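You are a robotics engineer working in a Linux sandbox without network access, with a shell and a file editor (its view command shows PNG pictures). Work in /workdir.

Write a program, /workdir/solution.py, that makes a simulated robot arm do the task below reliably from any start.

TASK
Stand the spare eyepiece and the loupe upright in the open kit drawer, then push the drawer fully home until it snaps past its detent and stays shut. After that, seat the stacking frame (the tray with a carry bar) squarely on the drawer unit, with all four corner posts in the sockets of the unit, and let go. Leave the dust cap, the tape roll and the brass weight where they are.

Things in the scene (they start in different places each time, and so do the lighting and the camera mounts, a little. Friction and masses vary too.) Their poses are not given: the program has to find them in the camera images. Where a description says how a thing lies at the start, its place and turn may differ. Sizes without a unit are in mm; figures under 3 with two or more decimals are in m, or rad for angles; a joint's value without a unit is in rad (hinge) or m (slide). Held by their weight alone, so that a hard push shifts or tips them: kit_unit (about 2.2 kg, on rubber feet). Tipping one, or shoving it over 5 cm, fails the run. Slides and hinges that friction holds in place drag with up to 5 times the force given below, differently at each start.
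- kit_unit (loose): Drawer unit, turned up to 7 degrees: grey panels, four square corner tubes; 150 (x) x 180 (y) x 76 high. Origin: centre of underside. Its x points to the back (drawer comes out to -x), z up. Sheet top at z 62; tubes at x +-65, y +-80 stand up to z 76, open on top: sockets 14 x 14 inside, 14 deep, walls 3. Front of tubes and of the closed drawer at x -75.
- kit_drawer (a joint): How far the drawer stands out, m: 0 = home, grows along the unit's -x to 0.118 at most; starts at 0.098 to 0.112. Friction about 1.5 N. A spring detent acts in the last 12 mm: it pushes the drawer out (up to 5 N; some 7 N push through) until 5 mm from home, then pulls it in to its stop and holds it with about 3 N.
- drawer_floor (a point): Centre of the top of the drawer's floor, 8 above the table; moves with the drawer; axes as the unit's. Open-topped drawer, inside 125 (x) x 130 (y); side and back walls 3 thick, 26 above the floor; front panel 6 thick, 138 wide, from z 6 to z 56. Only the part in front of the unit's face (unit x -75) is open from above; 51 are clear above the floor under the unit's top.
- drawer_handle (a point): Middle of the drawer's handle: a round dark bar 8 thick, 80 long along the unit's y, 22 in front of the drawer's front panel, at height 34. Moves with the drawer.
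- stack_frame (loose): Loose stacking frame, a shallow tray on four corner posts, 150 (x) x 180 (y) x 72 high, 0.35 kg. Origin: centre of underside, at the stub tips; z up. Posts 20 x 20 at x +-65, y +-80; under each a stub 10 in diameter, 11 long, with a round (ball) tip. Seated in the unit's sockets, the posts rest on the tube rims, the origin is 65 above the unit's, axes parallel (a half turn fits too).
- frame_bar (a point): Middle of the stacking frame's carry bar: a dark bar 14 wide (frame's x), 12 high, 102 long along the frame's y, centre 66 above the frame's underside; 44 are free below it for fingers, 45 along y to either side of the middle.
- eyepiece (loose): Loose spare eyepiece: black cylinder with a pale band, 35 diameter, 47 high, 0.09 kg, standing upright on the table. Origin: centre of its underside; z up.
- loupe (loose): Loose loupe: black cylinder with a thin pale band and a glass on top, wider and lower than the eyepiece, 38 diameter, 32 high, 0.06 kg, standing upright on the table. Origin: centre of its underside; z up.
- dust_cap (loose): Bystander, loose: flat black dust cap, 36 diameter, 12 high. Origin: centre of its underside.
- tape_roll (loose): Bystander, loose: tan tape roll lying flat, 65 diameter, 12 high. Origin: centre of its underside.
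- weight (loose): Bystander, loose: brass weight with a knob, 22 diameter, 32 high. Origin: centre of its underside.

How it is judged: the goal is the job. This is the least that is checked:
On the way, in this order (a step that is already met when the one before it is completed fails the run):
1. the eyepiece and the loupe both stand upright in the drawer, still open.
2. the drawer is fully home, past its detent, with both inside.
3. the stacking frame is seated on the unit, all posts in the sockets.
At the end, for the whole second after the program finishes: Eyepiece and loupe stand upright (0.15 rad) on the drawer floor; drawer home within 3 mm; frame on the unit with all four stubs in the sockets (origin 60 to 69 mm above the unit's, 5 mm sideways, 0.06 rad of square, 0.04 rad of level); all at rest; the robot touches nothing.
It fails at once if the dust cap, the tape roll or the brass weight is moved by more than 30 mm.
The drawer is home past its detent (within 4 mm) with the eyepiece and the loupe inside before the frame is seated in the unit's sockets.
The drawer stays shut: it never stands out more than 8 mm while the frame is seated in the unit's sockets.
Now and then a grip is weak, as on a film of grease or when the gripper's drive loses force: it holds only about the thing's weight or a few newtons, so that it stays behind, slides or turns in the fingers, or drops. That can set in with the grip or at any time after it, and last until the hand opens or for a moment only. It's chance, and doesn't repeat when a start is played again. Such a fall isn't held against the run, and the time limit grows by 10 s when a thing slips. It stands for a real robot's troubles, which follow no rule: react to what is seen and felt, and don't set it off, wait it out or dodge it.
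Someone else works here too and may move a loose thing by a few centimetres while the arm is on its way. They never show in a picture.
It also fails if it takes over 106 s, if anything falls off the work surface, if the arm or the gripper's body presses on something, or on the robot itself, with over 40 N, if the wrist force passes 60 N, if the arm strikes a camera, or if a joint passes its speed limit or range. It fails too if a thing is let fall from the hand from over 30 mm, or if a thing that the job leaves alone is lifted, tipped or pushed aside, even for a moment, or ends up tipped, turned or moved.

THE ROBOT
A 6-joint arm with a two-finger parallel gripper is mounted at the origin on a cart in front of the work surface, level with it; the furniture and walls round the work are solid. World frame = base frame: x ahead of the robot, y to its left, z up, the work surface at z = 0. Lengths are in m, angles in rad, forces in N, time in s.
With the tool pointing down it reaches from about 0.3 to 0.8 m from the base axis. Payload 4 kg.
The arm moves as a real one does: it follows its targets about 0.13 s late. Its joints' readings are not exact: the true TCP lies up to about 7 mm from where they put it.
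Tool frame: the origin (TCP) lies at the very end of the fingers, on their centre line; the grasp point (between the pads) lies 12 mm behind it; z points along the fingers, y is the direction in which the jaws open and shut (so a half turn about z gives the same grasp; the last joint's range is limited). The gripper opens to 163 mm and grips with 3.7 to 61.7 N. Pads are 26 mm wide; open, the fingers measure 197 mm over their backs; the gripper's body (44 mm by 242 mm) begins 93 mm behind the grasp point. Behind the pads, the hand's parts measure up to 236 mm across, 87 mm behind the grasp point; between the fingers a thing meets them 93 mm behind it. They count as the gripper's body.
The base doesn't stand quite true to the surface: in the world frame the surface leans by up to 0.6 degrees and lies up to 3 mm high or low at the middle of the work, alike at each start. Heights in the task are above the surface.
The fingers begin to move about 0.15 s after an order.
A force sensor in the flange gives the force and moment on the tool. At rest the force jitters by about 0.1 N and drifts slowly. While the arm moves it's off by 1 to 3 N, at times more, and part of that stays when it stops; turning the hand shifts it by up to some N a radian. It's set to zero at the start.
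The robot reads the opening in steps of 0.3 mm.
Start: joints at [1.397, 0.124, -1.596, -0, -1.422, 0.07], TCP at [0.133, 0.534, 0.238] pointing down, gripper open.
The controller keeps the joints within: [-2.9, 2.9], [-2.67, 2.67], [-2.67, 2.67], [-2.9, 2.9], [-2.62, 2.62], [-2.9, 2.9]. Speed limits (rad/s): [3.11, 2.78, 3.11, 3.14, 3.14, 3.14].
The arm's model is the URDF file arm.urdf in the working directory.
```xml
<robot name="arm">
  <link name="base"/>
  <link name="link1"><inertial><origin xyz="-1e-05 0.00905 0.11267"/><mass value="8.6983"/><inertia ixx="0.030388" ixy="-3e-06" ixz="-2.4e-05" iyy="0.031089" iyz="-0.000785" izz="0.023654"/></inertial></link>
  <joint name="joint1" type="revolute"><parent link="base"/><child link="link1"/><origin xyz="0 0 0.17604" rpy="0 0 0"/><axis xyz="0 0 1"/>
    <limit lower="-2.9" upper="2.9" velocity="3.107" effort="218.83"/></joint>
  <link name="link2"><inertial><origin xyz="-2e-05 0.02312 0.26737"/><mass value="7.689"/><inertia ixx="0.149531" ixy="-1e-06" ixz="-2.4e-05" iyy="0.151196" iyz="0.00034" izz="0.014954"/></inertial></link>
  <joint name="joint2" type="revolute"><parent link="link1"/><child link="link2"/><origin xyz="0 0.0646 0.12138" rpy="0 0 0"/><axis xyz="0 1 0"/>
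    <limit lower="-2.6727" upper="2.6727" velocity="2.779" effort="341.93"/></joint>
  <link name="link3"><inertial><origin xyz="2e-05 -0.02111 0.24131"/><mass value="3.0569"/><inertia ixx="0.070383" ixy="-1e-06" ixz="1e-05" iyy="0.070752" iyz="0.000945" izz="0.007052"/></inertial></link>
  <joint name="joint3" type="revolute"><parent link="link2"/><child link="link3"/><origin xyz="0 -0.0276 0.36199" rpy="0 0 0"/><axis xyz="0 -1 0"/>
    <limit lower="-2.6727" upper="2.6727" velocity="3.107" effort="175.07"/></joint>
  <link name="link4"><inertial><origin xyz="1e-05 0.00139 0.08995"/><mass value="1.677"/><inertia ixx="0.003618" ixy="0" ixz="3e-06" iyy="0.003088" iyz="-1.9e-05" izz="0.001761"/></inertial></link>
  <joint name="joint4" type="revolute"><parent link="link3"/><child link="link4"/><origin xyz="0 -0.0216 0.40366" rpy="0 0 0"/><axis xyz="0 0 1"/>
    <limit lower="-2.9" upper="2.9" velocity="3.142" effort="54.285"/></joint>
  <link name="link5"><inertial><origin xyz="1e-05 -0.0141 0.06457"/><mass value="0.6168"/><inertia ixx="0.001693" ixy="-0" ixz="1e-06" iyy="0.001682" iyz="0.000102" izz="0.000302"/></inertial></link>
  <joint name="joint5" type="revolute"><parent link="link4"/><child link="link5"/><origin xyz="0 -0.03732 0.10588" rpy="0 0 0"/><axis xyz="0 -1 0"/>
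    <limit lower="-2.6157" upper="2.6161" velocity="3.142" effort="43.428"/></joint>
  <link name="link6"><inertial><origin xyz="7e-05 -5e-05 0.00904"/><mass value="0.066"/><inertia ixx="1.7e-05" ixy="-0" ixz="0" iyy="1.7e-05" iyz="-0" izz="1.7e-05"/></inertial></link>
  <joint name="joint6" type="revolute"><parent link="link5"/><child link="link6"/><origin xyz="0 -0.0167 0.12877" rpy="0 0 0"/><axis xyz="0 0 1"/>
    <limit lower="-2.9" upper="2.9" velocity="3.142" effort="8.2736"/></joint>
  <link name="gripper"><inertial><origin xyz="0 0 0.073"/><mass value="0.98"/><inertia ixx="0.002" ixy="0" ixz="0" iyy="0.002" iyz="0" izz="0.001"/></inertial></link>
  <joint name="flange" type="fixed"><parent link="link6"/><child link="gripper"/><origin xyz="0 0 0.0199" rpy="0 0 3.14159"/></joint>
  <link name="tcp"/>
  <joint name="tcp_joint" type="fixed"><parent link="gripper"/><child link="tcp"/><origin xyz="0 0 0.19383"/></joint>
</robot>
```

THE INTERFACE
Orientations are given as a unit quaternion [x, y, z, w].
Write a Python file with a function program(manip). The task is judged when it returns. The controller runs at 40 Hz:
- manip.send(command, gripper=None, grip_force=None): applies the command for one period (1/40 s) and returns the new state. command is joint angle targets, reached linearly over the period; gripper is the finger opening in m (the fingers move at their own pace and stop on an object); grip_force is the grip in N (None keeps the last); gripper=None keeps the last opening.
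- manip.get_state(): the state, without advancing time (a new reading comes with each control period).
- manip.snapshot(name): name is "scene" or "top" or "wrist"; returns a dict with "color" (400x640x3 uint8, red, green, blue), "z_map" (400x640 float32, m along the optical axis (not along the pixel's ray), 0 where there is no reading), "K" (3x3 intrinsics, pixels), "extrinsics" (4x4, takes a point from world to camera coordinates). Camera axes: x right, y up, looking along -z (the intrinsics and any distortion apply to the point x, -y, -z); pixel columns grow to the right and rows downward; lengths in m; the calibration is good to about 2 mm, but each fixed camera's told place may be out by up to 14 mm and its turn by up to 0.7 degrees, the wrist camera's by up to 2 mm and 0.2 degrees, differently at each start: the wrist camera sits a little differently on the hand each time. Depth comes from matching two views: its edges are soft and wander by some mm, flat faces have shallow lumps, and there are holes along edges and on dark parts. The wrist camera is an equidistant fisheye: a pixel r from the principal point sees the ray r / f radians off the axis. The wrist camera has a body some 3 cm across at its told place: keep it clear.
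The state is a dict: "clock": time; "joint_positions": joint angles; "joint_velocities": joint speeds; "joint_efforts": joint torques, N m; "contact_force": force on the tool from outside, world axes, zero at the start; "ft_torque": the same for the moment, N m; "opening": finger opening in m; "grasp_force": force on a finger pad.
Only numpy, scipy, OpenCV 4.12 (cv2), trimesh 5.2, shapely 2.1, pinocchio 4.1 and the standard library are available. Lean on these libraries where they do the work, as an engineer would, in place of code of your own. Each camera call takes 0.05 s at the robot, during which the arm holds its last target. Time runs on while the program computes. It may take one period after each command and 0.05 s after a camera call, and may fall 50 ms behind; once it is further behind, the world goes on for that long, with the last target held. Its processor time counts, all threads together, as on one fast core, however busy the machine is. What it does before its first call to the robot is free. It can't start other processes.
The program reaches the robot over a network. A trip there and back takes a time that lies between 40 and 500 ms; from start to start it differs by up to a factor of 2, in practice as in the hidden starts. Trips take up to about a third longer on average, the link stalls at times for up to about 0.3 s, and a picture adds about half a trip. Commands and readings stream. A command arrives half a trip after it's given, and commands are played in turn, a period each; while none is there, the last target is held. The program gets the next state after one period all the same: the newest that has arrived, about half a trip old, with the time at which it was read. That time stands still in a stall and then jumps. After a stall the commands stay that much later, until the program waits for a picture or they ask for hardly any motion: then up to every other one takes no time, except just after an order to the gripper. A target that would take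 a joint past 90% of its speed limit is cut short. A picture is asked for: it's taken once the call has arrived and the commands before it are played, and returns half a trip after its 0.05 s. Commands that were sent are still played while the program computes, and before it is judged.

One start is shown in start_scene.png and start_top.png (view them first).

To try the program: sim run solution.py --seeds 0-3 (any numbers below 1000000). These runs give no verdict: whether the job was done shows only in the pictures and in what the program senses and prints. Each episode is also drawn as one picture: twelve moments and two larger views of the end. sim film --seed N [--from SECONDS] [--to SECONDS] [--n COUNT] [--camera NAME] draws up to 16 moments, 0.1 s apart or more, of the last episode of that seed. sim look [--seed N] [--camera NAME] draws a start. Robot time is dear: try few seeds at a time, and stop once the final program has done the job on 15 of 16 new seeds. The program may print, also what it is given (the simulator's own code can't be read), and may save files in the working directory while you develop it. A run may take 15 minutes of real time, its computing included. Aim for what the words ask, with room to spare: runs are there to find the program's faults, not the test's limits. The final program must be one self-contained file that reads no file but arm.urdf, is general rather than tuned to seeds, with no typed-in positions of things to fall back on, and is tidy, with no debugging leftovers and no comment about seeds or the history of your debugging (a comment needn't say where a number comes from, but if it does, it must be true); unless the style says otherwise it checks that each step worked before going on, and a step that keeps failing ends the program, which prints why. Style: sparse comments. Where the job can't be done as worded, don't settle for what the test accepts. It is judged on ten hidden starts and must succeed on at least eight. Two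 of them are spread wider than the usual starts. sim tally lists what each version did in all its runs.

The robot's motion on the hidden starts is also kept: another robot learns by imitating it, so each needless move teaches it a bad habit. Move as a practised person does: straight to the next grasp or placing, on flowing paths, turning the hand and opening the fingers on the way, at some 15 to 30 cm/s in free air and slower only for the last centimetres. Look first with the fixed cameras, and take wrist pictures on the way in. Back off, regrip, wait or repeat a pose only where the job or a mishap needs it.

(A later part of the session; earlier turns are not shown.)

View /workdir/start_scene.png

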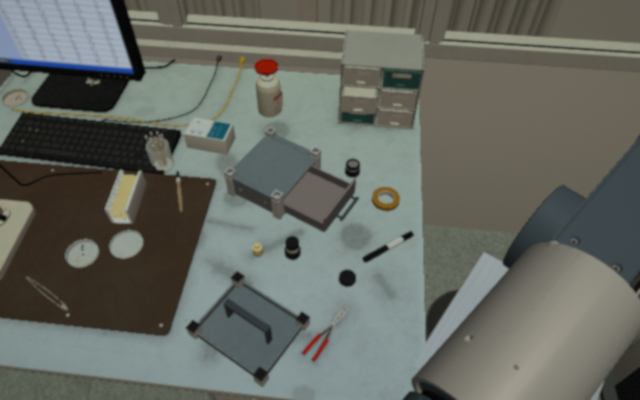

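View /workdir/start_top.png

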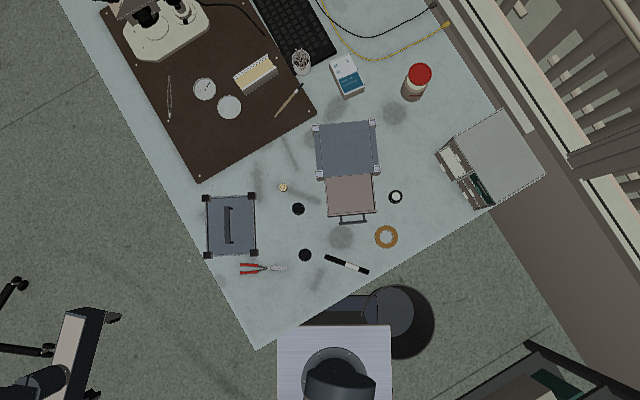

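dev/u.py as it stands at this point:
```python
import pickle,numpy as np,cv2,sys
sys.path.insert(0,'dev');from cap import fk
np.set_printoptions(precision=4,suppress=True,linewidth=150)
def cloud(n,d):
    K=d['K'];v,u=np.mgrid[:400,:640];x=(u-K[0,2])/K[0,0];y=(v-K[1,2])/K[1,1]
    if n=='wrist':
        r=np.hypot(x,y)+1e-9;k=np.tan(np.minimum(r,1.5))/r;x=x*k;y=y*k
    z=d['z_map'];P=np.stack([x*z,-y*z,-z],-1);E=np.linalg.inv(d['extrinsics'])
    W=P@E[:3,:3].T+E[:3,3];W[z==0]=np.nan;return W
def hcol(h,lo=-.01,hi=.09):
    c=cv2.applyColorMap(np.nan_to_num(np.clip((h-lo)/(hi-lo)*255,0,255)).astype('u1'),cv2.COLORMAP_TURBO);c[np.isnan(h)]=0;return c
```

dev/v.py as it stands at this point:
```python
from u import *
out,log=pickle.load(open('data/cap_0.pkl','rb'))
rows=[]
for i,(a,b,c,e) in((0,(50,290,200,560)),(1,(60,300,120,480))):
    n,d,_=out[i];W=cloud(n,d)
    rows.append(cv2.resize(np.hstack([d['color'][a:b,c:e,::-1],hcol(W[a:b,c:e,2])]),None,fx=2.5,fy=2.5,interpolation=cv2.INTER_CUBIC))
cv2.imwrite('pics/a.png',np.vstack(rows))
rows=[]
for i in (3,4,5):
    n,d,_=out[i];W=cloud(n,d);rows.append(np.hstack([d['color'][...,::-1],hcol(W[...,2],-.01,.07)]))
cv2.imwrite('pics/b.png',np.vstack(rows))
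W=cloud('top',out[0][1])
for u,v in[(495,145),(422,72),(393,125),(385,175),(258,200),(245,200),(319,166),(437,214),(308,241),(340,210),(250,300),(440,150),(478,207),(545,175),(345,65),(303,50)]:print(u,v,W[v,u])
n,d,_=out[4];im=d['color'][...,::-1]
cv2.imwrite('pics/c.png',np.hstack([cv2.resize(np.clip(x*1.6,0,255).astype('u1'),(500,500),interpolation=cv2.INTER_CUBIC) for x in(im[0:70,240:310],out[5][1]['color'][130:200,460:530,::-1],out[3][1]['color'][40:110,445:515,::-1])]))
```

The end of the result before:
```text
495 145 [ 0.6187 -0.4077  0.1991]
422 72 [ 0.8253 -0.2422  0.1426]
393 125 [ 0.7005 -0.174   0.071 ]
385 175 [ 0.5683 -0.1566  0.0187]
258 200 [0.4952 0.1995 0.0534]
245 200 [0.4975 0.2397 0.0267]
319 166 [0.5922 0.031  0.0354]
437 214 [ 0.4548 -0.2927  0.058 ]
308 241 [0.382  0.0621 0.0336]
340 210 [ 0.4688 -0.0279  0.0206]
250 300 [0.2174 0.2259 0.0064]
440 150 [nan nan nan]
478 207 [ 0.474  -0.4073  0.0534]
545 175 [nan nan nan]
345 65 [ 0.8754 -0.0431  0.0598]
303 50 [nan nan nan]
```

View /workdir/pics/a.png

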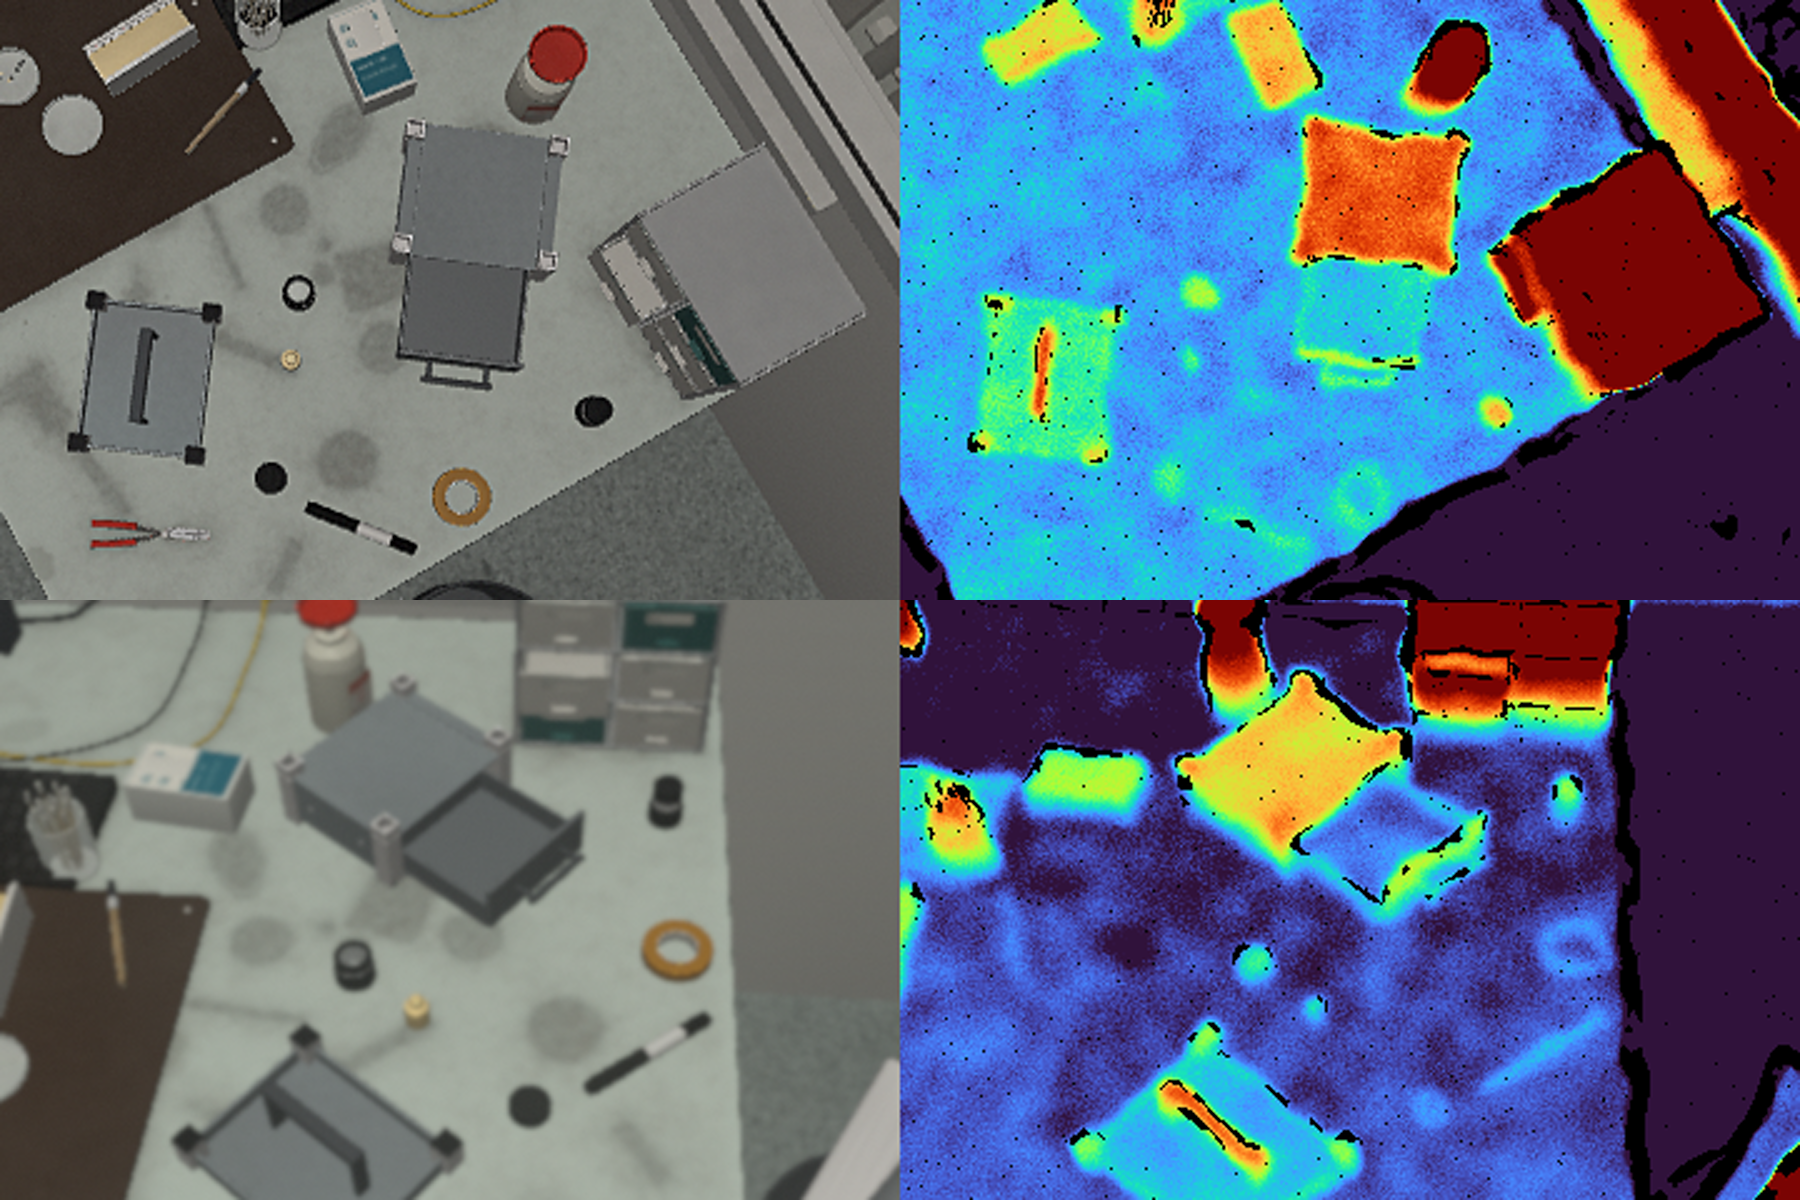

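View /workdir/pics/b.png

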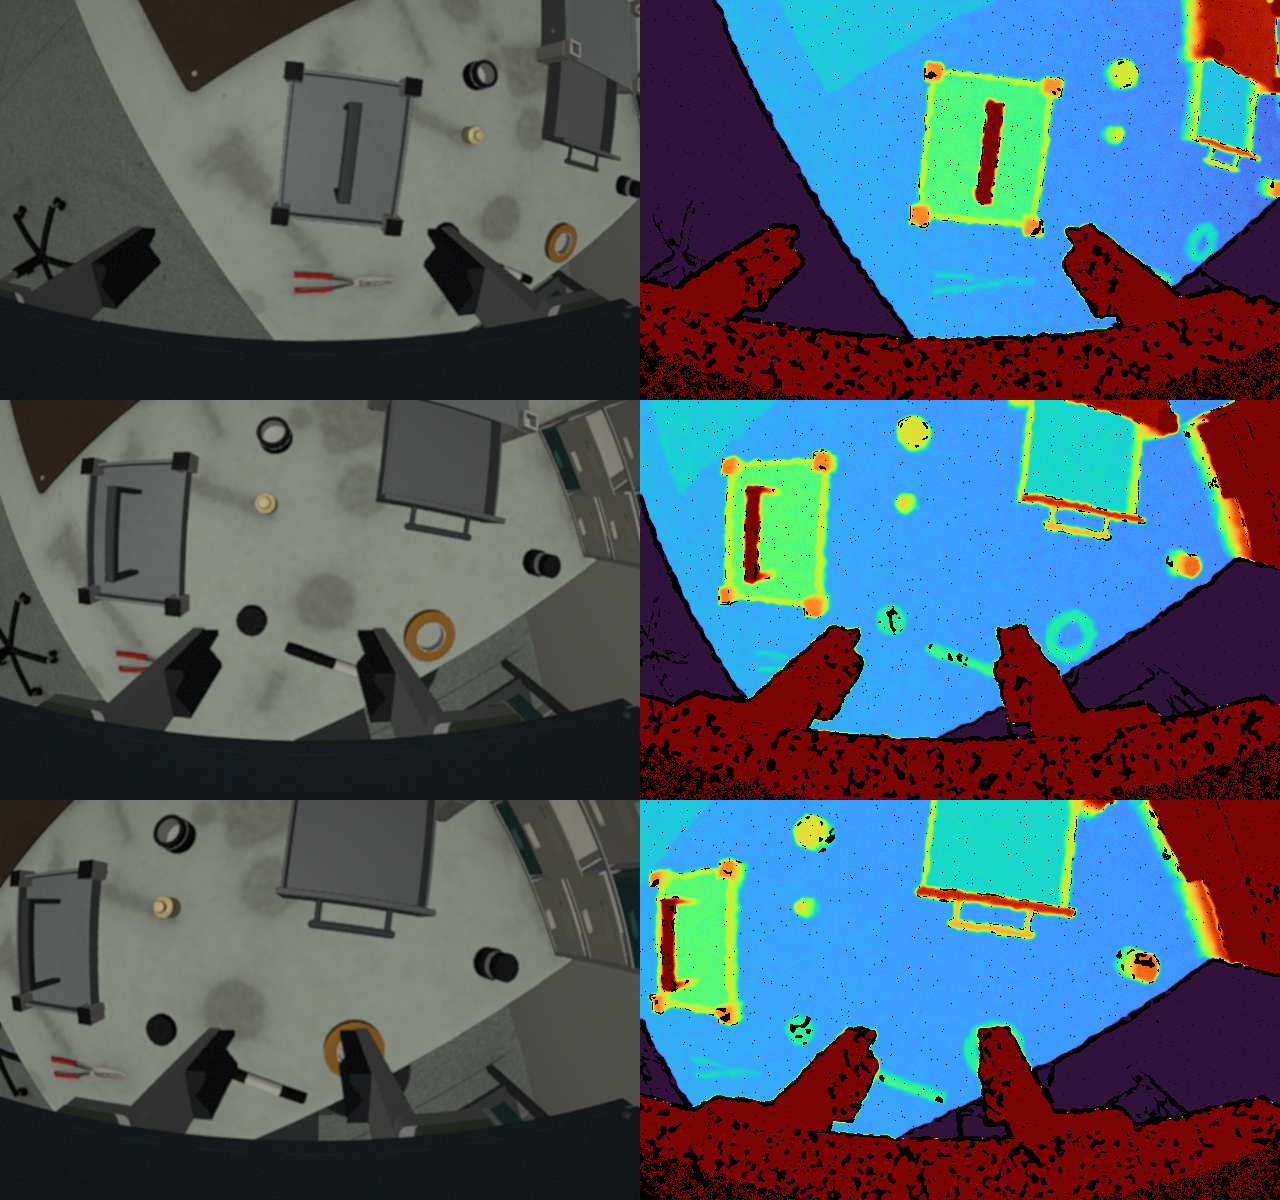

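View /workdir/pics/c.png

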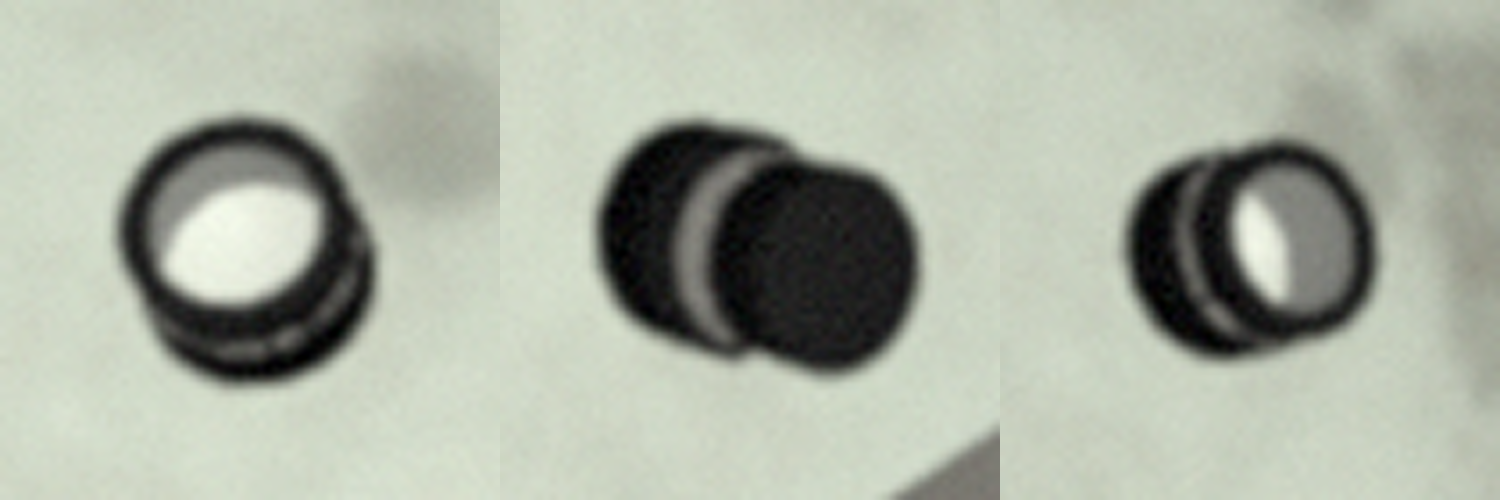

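```bash
cd /workdir; cat > dev/snap.py <<'E'
import pickle,os,time
def program(m):
    out=[(n,m.snapshot(n),m.get_state()) for n in('top','scene')]
    print(m.get_state()['clock'])
    pickle.dump((out,[]),open('data/fix_%d.pkl'%time.time_ns(),'wb'))
E
sim run dev/snap.py --seeds 1-15 | grep -v -e peaks -e drawn -e printed | paste - - ; ls data
cat > dev/v.py <<'E'
from u import *
out,log=pickle.load(open('data/cap_0.pkl','rb'))
img=np.zeros((900,1500,3),'u1')
for i,col in ((3,(0,0,255)),(4,(0,255,0)),(5,(255,255,0))):
    n,d,st=out[i];W=cloud(n,d).reshape(-1,3);T=fk(st['joint_positions']);P=(W-T[:3,3])@T[:3,:3];P=P[P[:,2]<.02]*1000
    img[np.clip(800+P[:,2]*4,0,899).astype(int),np.clip(550+P[:,1]*4,0,1499).astype(int)]=col
    img[np.clip(800+P[:,2]*4,0,899).astype(int),np.clip(1250+P[:,0]*4,0,1499).astype(int)]=col
    print(st['opening'])
    for z in range(0,-100,-8):
        Q=P[(P[:,2]<z)&(P[:,2]>z-4)&(P[:,1]>0)];R=P[(P[:,2]<z)&(P[:,2]>z-4)&(P[:,1]<0)]
        if len(Q)>5 and len(R)>5:print(z,np.percentile(Q[:,1],[2,98]).round(1),np.percentile(R[:,1],[2,98]).round(1),np.percentile(Q[:,0],[2,90]).round(1))
for k in range(0,900,40):img[k,::4]=90
for k in range(30,1500,40):img[::4,k]=90
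cv2.imwrite('pics/a.png',img)
E
python3 dev/v.py
```

View /workdir/pics/a.png

```text
seed 1: ran (1.99 s)	    0.5833
seed 2: ran (1.94 s)	    0.5583
seed 3: ran (1.76 s)	    0.4083
seed 4: ran (1.82 s)	    0.4333
seed 5: ran (2.13 s)	    0.7417
seed 6: ran (1.96 s)	    0.5667
seed 7: ran (1.89 s)	    0.5167
seed 8: ran (1.97 s)	    0.5833
seed 9: ran (1.82 s)	    0.4417
seed 10: ran (1.76 s)	    0.4
seed 11: ran (1.96 s)	    0.5667
seed 12: ran (1.71 s)	    0.3583
seed 13: ran (1.74 s)	    0.375
seed 14: ran (1.8 s)	    0.4417
seed 15: ran (1.73 s)	    0.375
15 run	
cap_0.pkl
fix_1799217678756128882.pkl
fix_1799217679013508636.pkl
fix_1799217679042120106.pkl
fix_1799217679095163504.pkl
fix_1799217683696083435.pkl
fix_1799217683795174096.pkl
fix_1799217683916503193.pkl
fix_1799217684249837961.pkl
fix_1799217687764751655.pkl
fix_1799217688449230285.pkl
fix_1799217688690081737.pkl
fix_1799217689202723134.pkl
fix_1799217692210413615.pkl
fix_1799217692786134127.pkl
fix_1799217693191544967.pkl
0.163145
0 [ 73.5 114.6] [-156.3  -81.6] [-38.9   9.6]
-8 [81.8 97.9] [-95.1 -80.1] [-19.   10.7]
-16 [81.3 99.3] [-98.5 -79.4] [-20.8  10.8]
-24 [ 82.2 103.9] [-120.6  -79.4] [-16.6  10.7]
-32 [ 82.1 101.6] [-116.6  -79.8] [-15.   10.7]
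-40 [ 81.6 107.2] [-102.4  -80.3] [-23.3  10.4]
-48 [ 80.7 103.9] [-100.7  -80.1] [-18.7  11. ]
-56 [82.4 97.2] [-97.8 -80.3] [-12.2  10.2]
-64 [ 89.8 114.6] [-110.5  -88.5] [-12.8  10.9]
-72 [ 19.4 104.1] [-108.8  -73.5] [-10.6  10.6]
-80 [ 21.5 132.1] [-100.9  -80.6] [-3.8 10.6]
-88 [ 15.7 126.7] [-112.  -12.] [ 1.9 11.4]
-96 [ 12.  119.4] [-107.7   -5.8] [ 7.5 16.6]
0.080065
0 [ 41.4 127.3] [-86.4 -40.8] [-51.1  10.4]
-8 [39.9 58.7] [-66.9 -40. ] [-30.5  11.3]
-16 [39.9 59.1] [-67.7 -39.7] [-38.3  10.9]
-24 [41.  63.2] [-65.9 -39.4] [-34.5  11.2]
-32 [40.4 63.7] [-59.2 -39.4] [-29.6  11.3]
-40 [40.3 63.5] [-58.9 -39.4] [-22.6  10.9]
-48 [40.6 65.6] [-60.8 -38.8] [-18.3  11.1]
-56 [40.8 56. ] [-53.7 -39.4] [-12.8  11.3]
-64 [48.9 59. ] [-61.6 -47.3] [-13.8  11.4]
-72 [38.5 60.3] [-67.4 -32.3] [-10.1  11.5]
-80 [32.  85.3] [-57.4 -32.5] [-4.4 11.7]
-88 [  7.2 102.9] [-83.8 -25.8] [ 1.4 11.8]
-96 [14.5 85.8] [-85.   -1.7] [ 7.7 17.1]
0.059965000000000004
0 [ 32.  271.9] [-62.9 -31.5] [-11.4 175.3]
-8 [ 30.9 262.2] [-49.1 -29.6] [-11.  174.1]
-16 [ 30.8 252.7] [-56.6 -29.8] [-12.3 173.9]
-24 [ 31.3 248.3] [-55.2 -29.2] [ -9.8 177. ]
-32 [29.6 70.8] [-53.9 -28.9] [-28.   11.6]
-40 [30.3 53.3] [-45.2 -29.8] [-22.3  11.2]
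-48 [30.8 57.8] [-53.7 -30. ] [-20.4  11.2]
-56 [31.4 45.9] [-44.9 -30.1] [-11.9  10.5]
-64 [38.7 82.9] [-69.1 -37.4] [-14.4  11.2]
-72 [38.6 65.1] [-58.3 -37.5] [-8.4 11.2]
-80 [37.7 92.8] [-68.7 -34. ] [-3.8 11.8]
-88 [ 10.1 133.9] [-66.5 -13.6] [ 1.2 12. ]
-96 [ 17.7 121.9] [-85.1  -9.1] [ 7.7 16.9]
```

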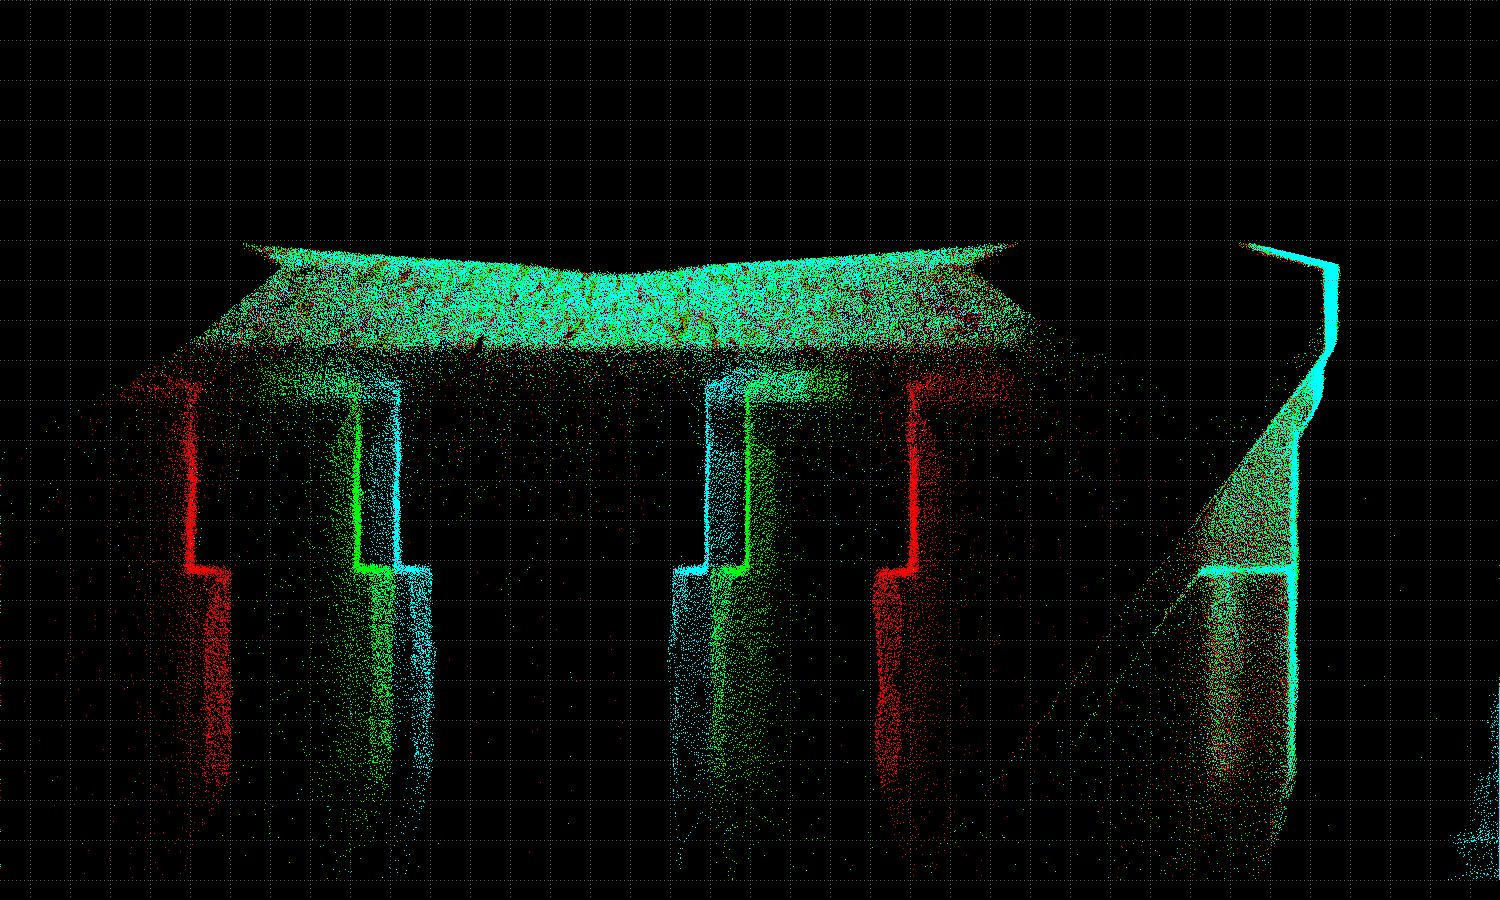

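```bash
cd /workdir; cat > dev/v.py <<'E'
from u import *
import glob
a=[];b=[]
for f in ['data/cap_0.pkl']+sorted(glob.glob('data/fix*')):
    out,_=pickle.load(open(f,'rb'))
    a.append(cv2.resize(out[0][1]['color'][60:310,150:510,::-1],None,fx=1.3,fy=1.3));b.append(cv2.resize(out[1][1]['color'][40:390,100:500,::-1],(468,400)))
for n,x in(('a',a),('b',b)):cv2.imwrite(f'pics/{n}.png',np.vstack([np.hstack(x[i:i+4]) for i in range(0,16,4)]))
E
python3 dev/v.py
```

View /workdir/pics/a.png

View /workdir/pics/b.png

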